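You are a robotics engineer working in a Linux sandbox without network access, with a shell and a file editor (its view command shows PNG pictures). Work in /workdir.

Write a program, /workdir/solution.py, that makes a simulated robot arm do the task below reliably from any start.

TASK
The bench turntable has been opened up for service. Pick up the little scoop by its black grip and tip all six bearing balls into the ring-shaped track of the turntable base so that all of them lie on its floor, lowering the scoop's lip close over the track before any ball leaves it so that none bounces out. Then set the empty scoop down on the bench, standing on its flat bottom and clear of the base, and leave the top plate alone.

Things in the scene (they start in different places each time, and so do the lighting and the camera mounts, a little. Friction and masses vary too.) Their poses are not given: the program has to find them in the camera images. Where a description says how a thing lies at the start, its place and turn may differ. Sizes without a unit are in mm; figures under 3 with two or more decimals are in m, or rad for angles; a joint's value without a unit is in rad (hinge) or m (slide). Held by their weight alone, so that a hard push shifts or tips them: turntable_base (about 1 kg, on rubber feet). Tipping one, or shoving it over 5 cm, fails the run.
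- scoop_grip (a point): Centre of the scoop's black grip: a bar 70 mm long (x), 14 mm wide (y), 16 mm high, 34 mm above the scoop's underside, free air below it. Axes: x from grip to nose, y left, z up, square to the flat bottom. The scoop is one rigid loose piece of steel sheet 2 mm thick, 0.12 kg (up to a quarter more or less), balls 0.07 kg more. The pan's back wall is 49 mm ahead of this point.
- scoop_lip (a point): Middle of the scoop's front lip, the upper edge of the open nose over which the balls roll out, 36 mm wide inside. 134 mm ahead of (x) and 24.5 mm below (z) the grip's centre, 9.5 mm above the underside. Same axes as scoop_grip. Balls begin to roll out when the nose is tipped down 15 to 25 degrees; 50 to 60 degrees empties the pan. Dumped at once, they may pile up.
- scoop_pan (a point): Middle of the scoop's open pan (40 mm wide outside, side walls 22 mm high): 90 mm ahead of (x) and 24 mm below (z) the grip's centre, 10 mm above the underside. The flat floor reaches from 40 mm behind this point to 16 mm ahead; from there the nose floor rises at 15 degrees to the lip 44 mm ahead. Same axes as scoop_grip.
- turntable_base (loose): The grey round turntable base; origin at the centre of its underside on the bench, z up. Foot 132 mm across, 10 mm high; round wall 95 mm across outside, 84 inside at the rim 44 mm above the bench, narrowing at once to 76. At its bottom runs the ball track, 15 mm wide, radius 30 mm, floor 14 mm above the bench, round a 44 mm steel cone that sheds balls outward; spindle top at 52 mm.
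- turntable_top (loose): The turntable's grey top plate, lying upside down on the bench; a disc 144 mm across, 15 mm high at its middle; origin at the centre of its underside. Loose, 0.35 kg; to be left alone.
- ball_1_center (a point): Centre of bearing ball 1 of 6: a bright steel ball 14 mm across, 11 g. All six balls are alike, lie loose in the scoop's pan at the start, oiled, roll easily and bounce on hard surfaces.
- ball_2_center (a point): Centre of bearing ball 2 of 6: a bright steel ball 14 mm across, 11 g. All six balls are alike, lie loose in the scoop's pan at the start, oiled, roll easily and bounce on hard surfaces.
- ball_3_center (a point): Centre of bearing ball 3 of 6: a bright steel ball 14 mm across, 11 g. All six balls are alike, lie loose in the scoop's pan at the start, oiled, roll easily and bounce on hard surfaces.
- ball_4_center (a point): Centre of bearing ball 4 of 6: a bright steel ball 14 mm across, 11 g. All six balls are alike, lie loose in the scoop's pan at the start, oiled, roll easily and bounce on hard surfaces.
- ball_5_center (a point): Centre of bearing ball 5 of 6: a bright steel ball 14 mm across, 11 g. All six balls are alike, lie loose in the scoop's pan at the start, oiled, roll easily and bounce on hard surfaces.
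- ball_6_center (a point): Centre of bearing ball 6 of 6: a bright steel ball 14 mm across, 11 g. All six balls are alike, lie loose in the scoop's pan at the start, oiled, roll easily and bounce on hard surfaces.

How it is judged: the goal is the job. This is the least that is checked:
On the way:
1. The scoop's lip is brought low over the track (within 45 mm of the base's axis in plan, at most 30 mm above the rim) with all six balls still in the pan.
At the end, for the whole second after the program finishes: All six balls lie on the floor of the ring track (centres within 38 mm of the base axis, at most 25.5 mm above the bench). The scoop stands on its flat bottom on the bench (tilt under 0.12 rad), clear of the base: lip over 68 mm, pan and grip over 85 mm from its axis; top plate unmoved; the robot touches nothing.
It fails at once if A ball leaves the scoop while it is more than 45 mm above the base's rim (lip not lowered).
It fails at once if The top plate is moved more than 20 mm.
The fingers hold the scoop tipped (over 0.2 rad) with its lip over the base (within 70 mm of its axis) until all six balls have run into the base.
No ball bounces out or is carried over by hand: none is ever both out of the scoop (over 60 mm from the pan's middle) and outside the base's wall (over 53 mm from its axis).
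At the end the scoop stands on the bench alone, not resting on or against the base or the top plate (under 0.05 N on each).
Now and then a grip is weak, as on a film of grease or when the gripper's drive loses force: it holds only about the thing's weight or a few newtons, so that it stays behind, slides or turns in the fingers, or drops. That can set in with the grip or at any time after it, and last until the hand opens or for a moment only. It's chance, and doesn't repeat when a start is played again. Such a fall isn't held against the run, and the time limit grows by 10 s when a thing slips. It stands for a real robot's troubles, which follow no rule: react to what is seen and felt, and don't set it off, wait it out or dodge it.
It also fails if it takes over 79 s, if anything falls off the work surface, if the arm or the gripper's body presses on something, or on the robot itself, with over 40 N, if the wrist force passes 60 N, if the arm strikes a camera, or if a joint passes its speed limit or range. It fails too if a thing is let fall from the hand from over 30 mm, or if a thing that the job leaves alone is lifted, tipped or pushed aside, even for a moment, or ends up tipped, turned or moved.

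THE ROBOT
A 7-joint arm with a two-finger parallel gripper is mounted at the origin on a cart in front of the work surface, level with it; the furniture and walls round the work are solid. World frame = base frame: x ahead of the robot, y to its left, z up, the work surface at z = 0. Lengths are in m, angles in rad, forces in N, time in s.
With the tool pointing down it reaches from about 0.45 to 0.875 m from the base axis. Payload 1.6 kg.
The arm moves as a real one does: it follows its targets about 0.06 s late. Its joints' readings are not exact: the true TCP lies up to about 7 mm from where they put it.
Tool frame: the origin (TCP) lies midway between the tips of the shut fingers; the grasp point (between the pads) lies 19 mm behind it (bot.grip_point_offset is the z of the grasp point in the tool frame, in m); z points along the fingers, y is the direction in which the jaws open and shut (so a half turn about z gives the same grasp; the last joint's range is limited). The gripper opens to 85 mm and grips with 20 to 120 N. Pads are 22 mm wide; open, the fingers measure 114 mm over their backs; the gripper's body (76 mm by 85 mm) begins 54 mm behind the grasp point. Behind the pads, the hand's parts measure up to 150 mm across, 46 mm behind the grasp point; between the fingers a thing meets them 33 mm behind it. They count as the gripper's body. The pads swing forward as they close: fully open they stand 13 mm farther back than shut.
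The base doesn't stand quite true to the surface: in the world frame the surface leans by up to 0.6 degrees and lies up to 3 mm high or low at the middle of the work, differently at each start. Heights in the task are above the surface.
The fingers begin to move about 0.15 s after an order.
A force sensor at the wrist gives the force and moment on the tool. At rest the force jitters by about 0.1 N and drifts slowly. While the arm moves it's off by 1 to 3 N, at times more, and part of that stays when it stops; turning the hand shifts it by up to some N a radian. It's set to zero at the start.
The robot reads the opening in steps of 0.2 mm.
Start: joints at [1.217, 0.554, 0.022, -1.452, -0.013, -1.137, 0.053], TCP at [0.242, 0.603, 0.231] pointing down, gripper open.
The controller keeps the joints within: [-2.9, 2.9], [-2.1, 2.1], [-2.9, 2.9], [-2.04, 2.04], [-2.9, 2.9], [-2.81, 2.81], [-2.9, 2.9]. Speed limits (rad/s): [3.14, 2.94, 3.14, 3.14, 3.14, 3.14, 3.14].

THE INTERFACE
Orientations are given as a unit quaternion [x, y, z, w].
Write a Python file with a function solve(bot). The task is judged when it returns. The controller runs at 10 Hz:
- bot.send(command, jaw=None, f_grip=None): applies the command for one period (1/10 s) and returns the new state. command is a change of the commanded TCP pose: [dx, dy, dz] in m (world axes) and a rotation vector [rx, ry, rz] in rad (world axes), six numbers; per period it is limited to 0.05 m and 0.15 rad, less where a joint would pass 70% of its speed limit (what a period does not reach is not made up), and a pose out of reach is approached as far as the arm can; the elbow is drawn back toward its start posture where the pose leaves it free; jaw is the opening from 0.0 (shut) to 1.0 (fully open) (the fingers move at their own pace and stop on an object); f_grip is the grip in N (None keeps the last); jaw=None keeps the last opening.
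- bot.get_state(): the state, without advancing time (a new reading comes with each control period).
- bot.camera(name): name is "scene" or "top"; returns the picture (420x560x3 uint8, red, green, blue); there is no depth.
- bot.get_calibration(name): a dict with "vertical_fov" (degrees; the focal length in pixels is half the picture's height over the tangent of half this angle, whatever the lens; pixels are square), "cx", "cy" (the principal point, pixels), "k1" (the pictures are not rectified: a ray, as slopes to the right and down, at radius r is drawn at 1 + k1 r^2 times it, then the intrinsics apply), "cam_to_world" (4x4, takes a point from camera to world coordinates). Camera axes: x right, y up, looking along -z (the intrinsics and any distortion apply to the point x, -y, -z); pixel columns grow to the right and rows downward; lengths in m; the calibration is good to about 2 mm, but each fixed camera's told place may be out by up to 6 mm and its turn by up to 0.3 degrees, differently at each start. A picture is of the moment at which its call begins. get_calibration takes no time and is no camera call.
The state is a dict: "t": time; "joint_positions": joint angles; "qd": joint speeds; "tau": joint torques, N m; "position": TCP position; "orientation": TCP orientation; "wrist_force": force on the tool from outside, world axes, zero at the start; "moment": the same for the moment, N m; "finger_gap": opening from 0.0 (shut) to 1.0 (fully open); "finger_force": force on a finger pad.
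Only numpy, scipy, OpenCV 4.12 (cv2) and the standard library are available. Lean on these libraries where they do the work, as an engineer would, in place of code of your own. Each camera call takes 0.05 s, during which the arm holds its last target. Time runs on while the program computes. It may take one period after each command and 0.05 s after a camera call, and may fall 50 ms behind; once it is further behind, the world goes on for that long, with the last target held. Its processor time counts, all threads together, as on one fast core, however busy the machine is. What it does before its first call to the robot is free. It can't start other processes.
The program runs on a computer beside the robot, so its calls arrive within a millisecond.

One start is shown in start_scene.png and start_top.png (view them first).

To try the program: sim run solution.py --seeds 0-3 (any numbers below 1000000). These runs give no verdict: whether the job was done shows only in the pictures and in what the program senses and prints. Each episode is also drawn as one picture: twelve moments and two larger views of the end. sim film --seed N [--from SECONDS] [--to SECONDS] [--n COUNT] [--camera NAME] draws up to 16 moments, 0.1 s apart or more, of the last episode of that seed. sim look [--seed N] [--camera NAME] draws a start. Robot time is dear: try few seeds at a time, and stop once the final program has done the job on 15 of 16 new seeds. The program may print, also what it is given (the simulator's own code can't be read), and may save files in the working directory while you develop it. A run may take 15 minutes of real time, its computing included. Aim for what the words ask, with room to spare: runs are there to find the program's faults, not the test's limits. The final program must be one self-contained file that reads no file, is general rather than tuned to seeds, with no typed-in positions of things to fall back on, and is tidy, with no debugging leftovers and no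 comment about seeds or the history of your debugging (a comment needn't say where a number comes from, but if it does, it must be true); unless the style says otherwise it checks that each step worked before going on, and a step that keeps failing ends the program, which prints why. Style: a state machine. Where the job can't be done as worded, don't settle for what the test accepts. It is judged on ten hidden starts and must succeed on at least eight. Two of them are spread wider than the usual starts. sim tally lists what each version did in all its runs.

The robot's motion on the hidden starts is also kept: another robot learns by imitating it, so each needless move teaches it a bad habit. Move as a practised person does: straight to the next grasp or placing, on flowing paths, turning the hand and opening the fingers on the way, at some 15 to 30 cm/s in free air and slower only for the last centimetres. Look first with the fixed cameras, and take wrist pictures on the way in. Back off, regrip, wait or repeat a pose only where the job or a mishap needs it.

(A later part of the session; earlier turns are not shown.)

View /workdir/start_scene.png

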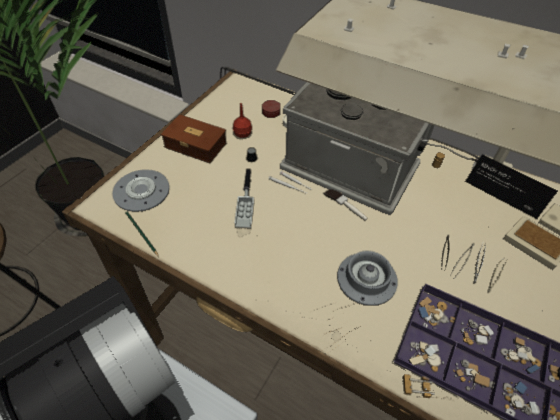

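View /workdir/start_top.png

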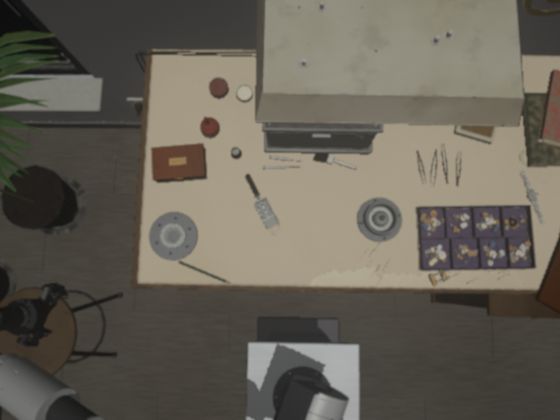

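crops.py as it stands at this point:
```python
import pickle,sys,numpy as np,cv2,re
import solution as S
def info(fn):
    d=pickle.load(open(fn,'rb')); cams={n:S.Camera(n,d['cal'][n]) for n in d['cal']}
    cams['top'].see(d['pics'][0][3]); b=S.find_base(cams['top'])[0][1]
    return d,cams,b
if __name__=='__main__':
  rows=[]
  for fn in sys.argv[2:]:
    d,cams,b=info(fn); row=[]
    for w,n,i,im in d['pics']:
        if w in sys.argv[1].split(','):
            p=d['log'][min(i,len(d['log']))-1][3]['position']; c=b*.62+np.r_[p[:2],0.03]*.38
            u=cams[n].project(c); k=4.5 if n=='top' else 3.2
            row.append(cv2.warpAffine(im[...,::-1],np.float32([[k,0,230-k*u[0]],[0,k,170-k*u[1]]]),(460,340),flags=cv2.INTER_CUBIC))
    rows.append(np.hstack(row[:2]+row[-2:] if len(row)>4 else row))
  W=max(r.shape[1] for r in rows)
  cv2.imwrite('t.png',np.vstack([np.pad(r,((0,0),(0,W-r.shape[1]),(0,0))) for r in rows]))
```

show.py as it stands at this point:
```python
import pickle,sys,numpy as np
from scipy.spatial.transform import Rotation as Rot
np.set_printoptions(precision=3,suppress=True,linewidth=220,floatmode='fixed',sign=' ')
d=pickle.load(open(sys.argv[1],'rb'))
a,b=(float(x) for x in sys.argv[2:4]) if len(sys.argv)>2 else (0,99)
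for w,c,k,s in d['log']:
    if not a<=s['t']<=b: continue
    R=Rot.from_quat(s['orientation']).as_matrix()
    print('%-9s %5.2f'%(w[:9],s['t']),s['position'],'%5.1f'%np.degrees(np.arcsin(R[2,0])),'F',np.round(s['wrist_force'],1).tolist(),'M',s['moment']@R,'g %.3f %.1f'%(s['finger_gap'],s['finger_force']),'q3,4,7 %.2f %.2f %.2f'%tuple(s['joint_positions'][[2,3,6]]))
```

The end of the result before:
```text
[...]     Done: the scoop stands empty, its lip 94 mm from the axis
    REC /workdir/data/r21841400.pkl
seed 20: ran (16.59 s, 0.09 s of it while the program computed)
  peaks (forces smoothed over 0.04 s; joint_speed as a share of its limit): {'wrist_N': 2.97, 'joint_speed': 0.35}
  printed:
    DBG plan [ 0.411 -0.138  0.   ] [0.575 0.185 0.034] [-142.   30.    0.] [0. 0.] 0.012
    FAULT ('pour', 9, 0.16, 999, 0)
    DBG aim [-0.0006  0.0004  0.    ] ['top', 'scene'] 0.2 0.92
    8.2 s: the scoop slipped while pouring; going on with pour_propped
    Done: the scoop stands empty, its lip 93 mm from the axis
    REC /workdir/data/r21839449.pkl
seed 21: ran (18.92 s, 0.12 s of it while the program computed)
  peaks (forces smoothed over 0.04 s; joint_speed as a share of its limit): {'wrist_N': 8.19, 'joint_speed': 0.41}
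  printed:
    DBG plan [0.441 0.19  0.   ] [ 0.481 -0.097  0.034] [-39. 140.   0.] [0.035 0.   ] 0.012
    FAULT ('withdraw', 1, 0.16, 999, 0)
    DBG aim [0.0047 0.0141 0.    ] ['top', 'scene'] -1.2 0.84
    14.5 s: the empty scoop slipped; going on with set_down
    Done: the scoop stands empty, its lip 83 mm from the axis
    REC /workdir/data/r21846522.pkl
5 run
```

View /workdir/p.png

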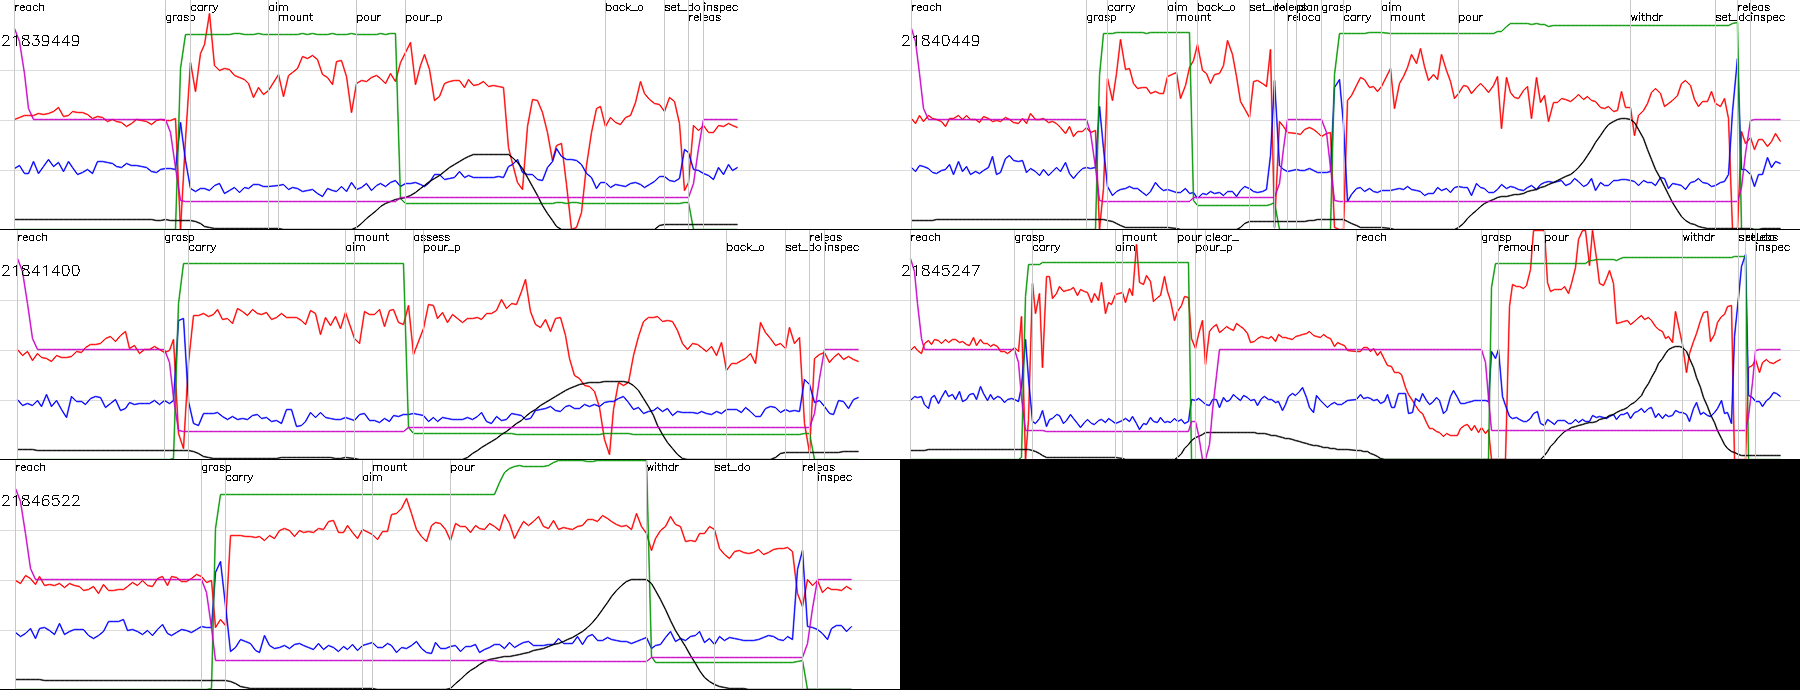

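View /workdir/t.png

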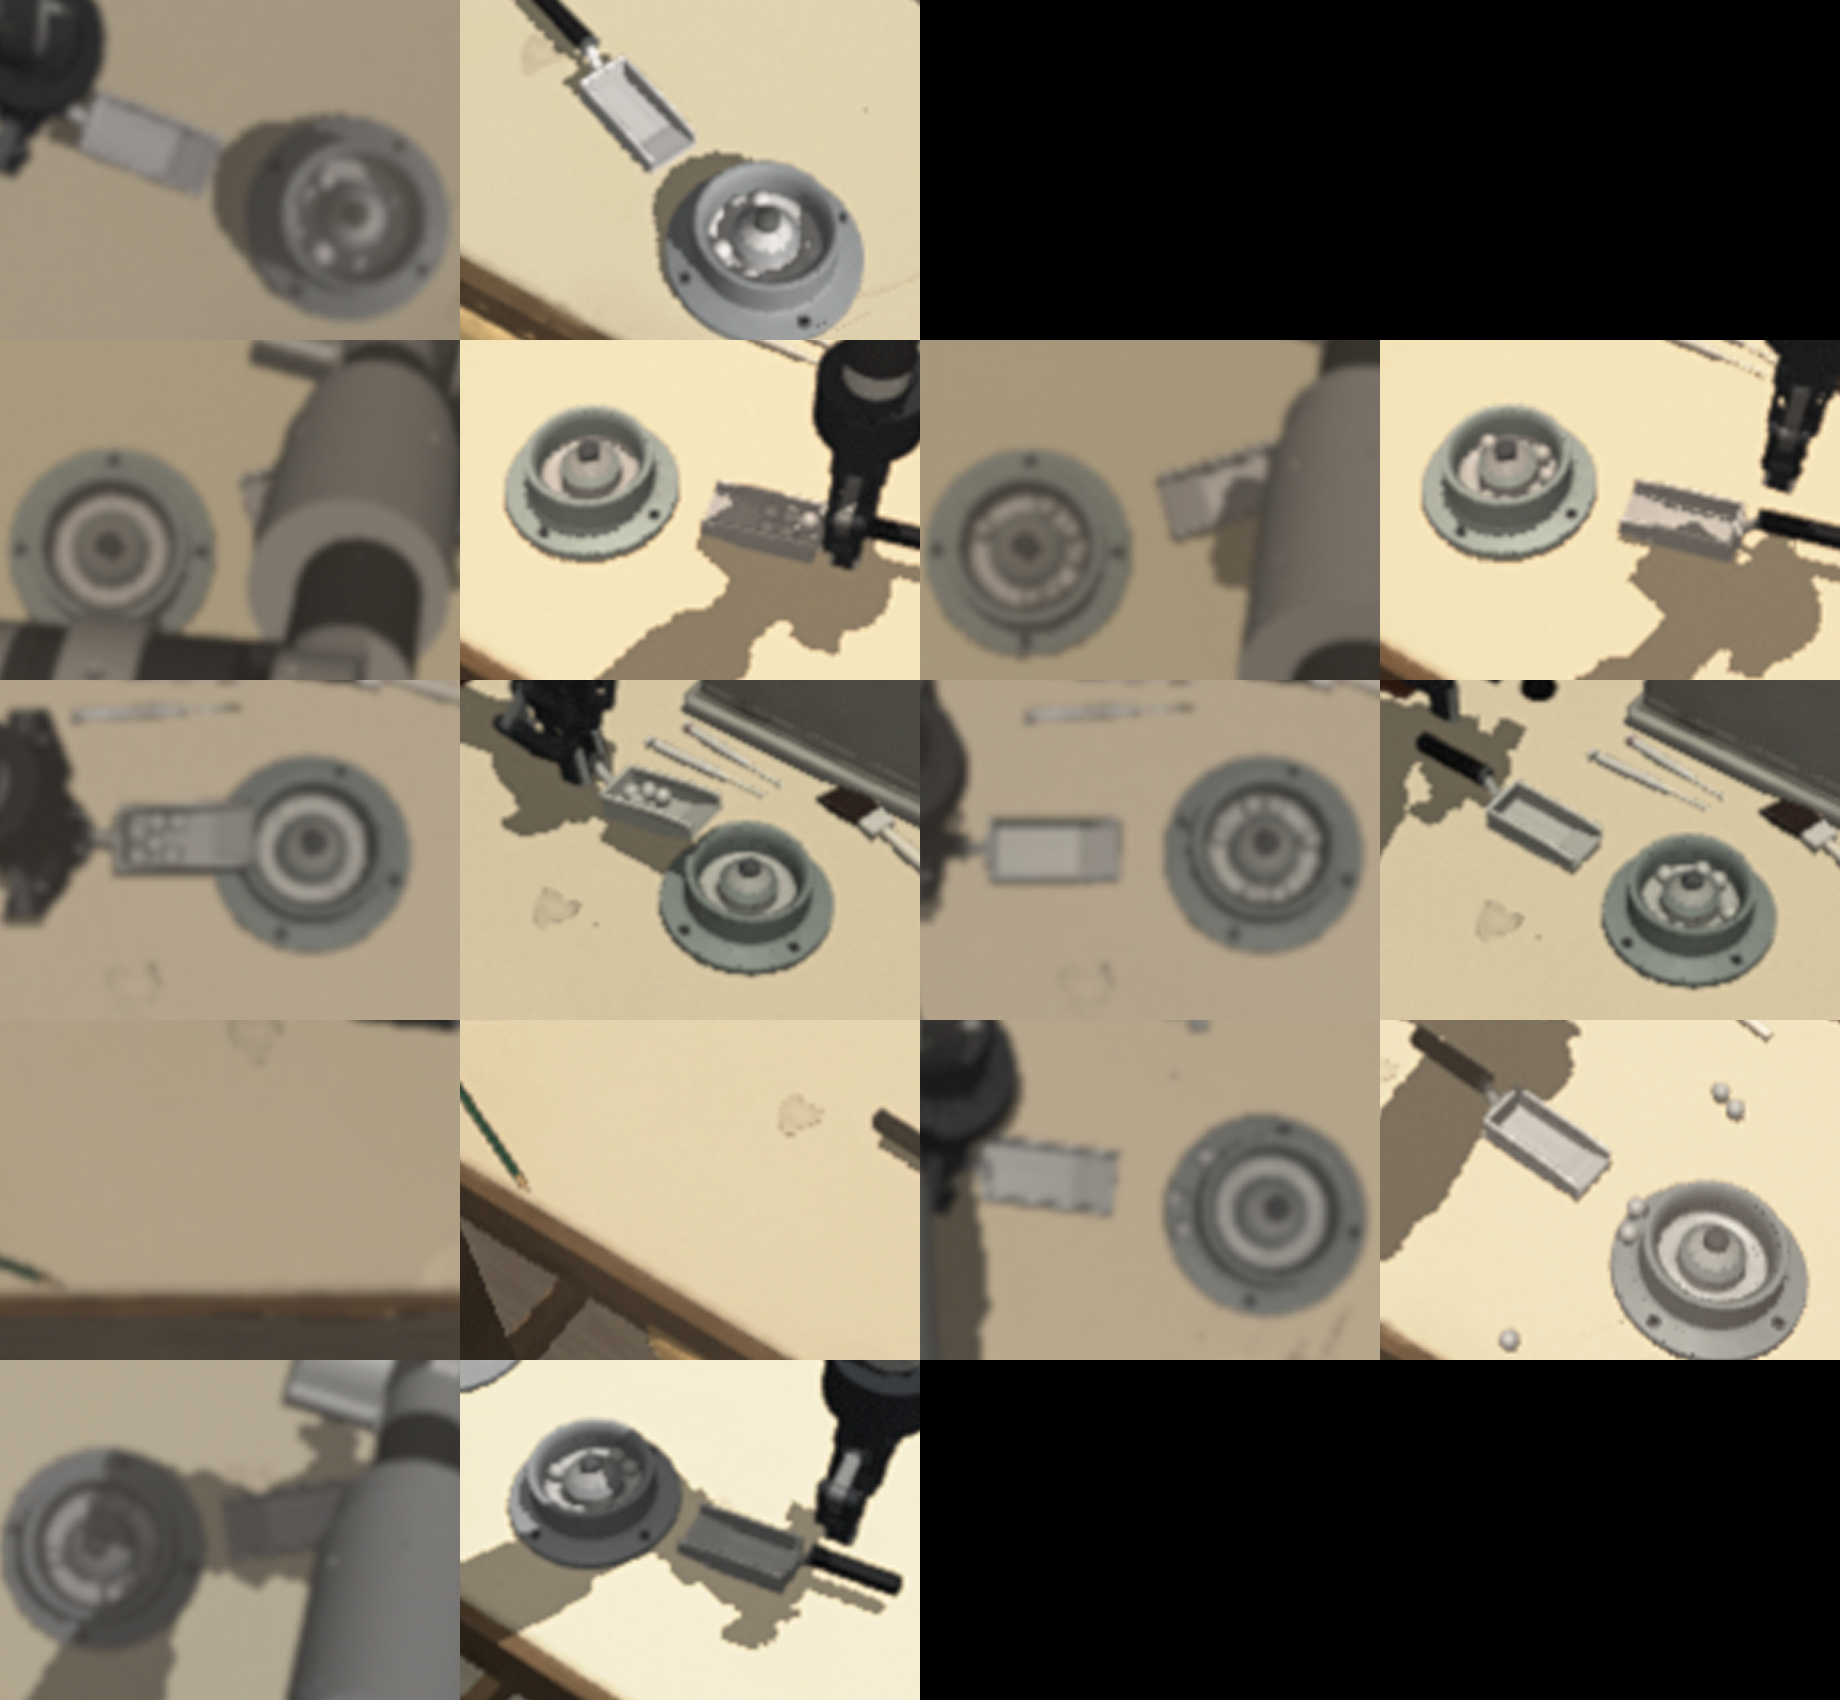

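```bash
cd /workdir; python3 - <<'E'
import crops,cv2,numpy as np,solution as S
d,cams,b=crops.info('data/r21845247.pkl'); row=[]
for w,n,i,im in d['pics']:
    if w in('aim','clear_view'):
        u=cams[n].project(b+(0.02,.09,0.02)); k=4.5 if n=='top' else 3.6
        row.append(cv2.warpAffine(im[...,::-1],np.float32([[k,0,300-k*u[0]],[0,k,220-k*u[1]]]),(600,440),flags=cv2.INTER_CUBIC))
cv2.imwrite('t.png',np.vstack([np.hstack(row[:2]),np.hstack(row[2:])]))
E
python3 show.py data/r21845247.pkl 3.0 4.2 | cut -c1-110;python3 show.py data/r21845247.pkl 16.2 19.2 | cut -c1-110; sim film --seed 18 --from 16 --to 21 --n 12
```

View /workdir/t.png

```text
reach      3.01 [ 0.501  0.180  0.028]   0.1 F [0.3, -0.3, -0.2] M [-0.002 -0.005  0.010] g 0.549 0.0 q3,4,7 -
reach      3.11 [ 0.501  0.180  0.022]   0.0 F [0.6, 0.2, 0.0] M [-0.003 -0.009  0.019] g 0.549 0.0 q3,4,7 -0.
reach      3.21 [ 0.501  0.181  0.019]   0.0 F [0.5, -0.1, 0.2] M [-0.005 -0.001  0.016] g 0.549 0.0 q3,4,7 -0
grasp      3.31 [ 0.501  0.181  0.019]   0.1 F [0.6, 0.3, 0.0] M [-0.007  0.004  0.016] g 0.549 0.0 q3,4,7 -0.
grasp      3.41 [ 0.501  0.181  0.019]   0.0 F [0.6, 0.1, -0.1] M [-0.003 -0.003  0.018] g 0.481 0.0 q3,4,7 -0
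grasp      3.51 [ 0.501  0.181  0.018]   0.0 F [0.4, -2.3, 1.4] M [-0.355  0.066 -0.020] g 0.306 0.8 q3,4,7 -0
grasp      3.61 [ 0.501  0.181  0.018]   0.0 F [-0.8, 2.9, 6.1] M [ 0.571 -0.416  0.275] g 0.143 95.6 q3,4,7 -
grasp      3.71 [ 0.501  0.181  0.019]   0.0 F [-0.1, -0.2, 2.2] M [-0.018 -0.139  0.016] g 0.141 114.5 q3,4,7
carry      3.81 [ 0.500  0.181  0.019]  -0.1 F [0.4, -0.3, -2.1] M [ 0.006  0.134  0.011] g 0.141 114.5 q3,4,7
carry      3.91 [ 0.499  0.181  0.020]  -0.9 F [-0.1, 0.5, -2.3] M [-0.008  0.088  0.023] g 0.141 114.5 q3,4,7
carry      4.01 [ 0.500  0.181  0.024]  -1.9 F [0.6, 0.1, -1.9] M [-0.002  0.145  0.021] g 0.141 114.5 q3,4,7 
carry      4.11 [ 0.500  0.179  0.028]  -3.0 F [-0.2, 0.0, -1.0] M [-0.100  0.016 -0.015] g 0.141 115.3 q3,4,7
reach     16.26 [ 0.489 -0.032  0.045] -27.9 F [0.0, -0.3, -0.3] M [-0.001  0.313 -0.018] g 0.549 0.0 q3,4,7 -
reach     16.36 [ 0.488 -0.031  0.034] -28.0 F [0.4, -0.6, -0.2] M [-0.005  0.315 -0.007] g 0.549 0.0 q3,4,7 -
reach     16.46 [ 0.488 -0.031  0.026] -28.0 F [0.1, -0.2, -0.1] M [-0.001  0.302 -0.017] g 0.549 0.0 q3,4,7 -
reach     16.56 [ 0.488 -0.031  0.020] -28.0 F [0.3, -0.6, -0.0] M [ 0.002  0.314 -0.015] g 0.549 0.0 q3,4,7 -
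reach     16.66 [ 0.488 -0.031  0.017] -28.0 F [-0.2, -0.7, -0.1] M [-0.000  0.300 -0.023] g 0.549 0.0 q3,4,7 
grasp     16.76 [ 0.488 -0.031  0.016] -28.0 F [-0.0, -0.5, -0.0] M [-0.008  0.309 -0.019] g 0.549 0.0 q3,4,7 
grasp     16.86 [ 0.488 -0.031  0.017] -28.0 F [0.1, -0.7, -0.0] M [-0.006  0.297 -0.020] g 0.481 0.0 q3,4,7 -
grasp     16.96 [ 0.488 -0.031  0.017] -27.9 F [-0.1, -0.5, -0.1] M [-0.005  0.306 -0.017] g 0.306 0.0 q3,4,7 
grasp     17.06 [ 0.488 -0.031  0.017] -27.9 F [-0.3, 0.6, 4.9] M [ 0.144 -0.134  0.024] g 0.143 100.8 q3,4,7 
grasp     17.16 [ 0.488 -0.031  0.017] -28.0 F [-0.4, 0.6, 4.2] M [ 0.115 -0.059  0.021] g 0.141 114.9 q3,4,7 
remount   17.26 [ 0.488 -0.031  0.017] -27.9 F [0.4, -1.4, 5.1] M [-0.158 -0.437  0.025] g 0.141 115.0 q3,4,7 
remount   17.36 [ 0.489 -0.031  0.017] -27.5 F [-0.4, -0.2, 0.3] M [ 0.089  0.080  0.068] g 0.141 114.8 q3,4,7
remount   17.46 [ 0.490 -0.031  0.019] -26.5 F [-0.3, -0.3, -0.6] M [ 0.055  0.204  0.032] g 0.141 114.9 q3,4,
remount   17.56 [ 0.491 -0.033  0.023] -25.1 F [-0.4, 0.5, -1.7] M [ 0.002  0.508 -0.009] g 0.141 114.8 q3,4,7
remount   17.66 [ 0.492 -0.034  0.027] -23.5 F [-0.1, -0.3, -1.9] M [-0.004  0.526 -0.019] g 0.141 114.8 q3,4,
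remount   17.76 [ 0.492 -0.037  0.032] -21.7 F [-0.2, 0.0, -1.8] M [ 0.000  0.494 -0.007] g 0.141 114.8 q3,4,7
remount   17.86 [ 0.493 -0.039  0.036] -19.8 F [0.1, 0.1, -2.0] M [ 0.001  0.463 -0.006] g 0.141 114.9 q3,4,7 
remount   17.96 [ 0.494 -0.041  0.041] -17.9 F [0.5, -0.1, -2.2] M [-0.003  0.428 -0.016] g 0.141 114.9 q3,4,7
remount   18.06 [ 0.494 -0.043  0.045] -15.9 F [0.3, -0.4, -2.1] M [-0.007  0.400 -0.011] g 0.141 114.9 q3,4,7
remount   18.16 [ 0.494 -0.046  0.049] -13.7 F [0.5, 0.3, -1.9] M [-0.004  0.395 -0.013] g 0.141 114.9 q3,4,7 
remount   18.26 [ 0.493 -0.049  0.054] -10.9 F [-0.4, 0.5, -1.3] M [ 0.044  0.640  0.013] g 0.141 115.0 q3,4,7
remount   18.36 [ 0.493 -0.051  0.060]  -7.9 F [0.6, 4.1, -1.2] M [ 0.134  1.226  0.070] g 0.141 115.1 q3,4,7 
remount   18.46 [ 0.493 -0.054  0.065]  -5.1 F [0.2, 3.2, -2.3] M [ 0.250  1.123  0.137] g 0.141 115.0 q3,4,7 
pour      18.56 [ 0.492 -0.055  0.069]  -2.8 F [-0.5, 1.3, -2.5] M [ 0.103  0.566  0.082] g 0.141 114.9 q3,4,7
pour      18.66 [ 0.492 -0.056  0.073]  -0.5 F [0.4, -0.5, -1.9] M [-0.000  0.144  0.005] g 0.141 114.9 q3,4,7
pour      18.76 [ 0.492 -0.057  0.077]   1.7 F [-0.4, -0.8, -2.2] M [-0.006  0.087 -0.015] g 0.141 114.9 q3,4,
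pour      18.86 [ 0.492 -0.057  0.080]   3.8 F [-0.1, -0.0, -2.5] M [-0.001  0.054 -0.004] g 0.141 114.9 q3,4,
pour      18.96 [ 0.491 -0.058  0.083]   5.8 F [0.1, 0.3, -2.1] M [-0.004  0.021 -0.006] g 0.141 114.9 q3,4,7 
pour      19.06 [ 0.490 -0.059  0.086]   7.7 F [0.2, -0.3, -2.0] M [ 0.009 -0.010 -0.002] g 0.141 115.0 q3,4,7
pour      19.16 [ 0.490 -0.059  0.089]   9.2 F [0.6, -0.1, -2.0] M [-0.012 -0.032 -0.003] g 0.141 114.9 q3,4,7
picture: /workdir/pics/part_1_18.png
```

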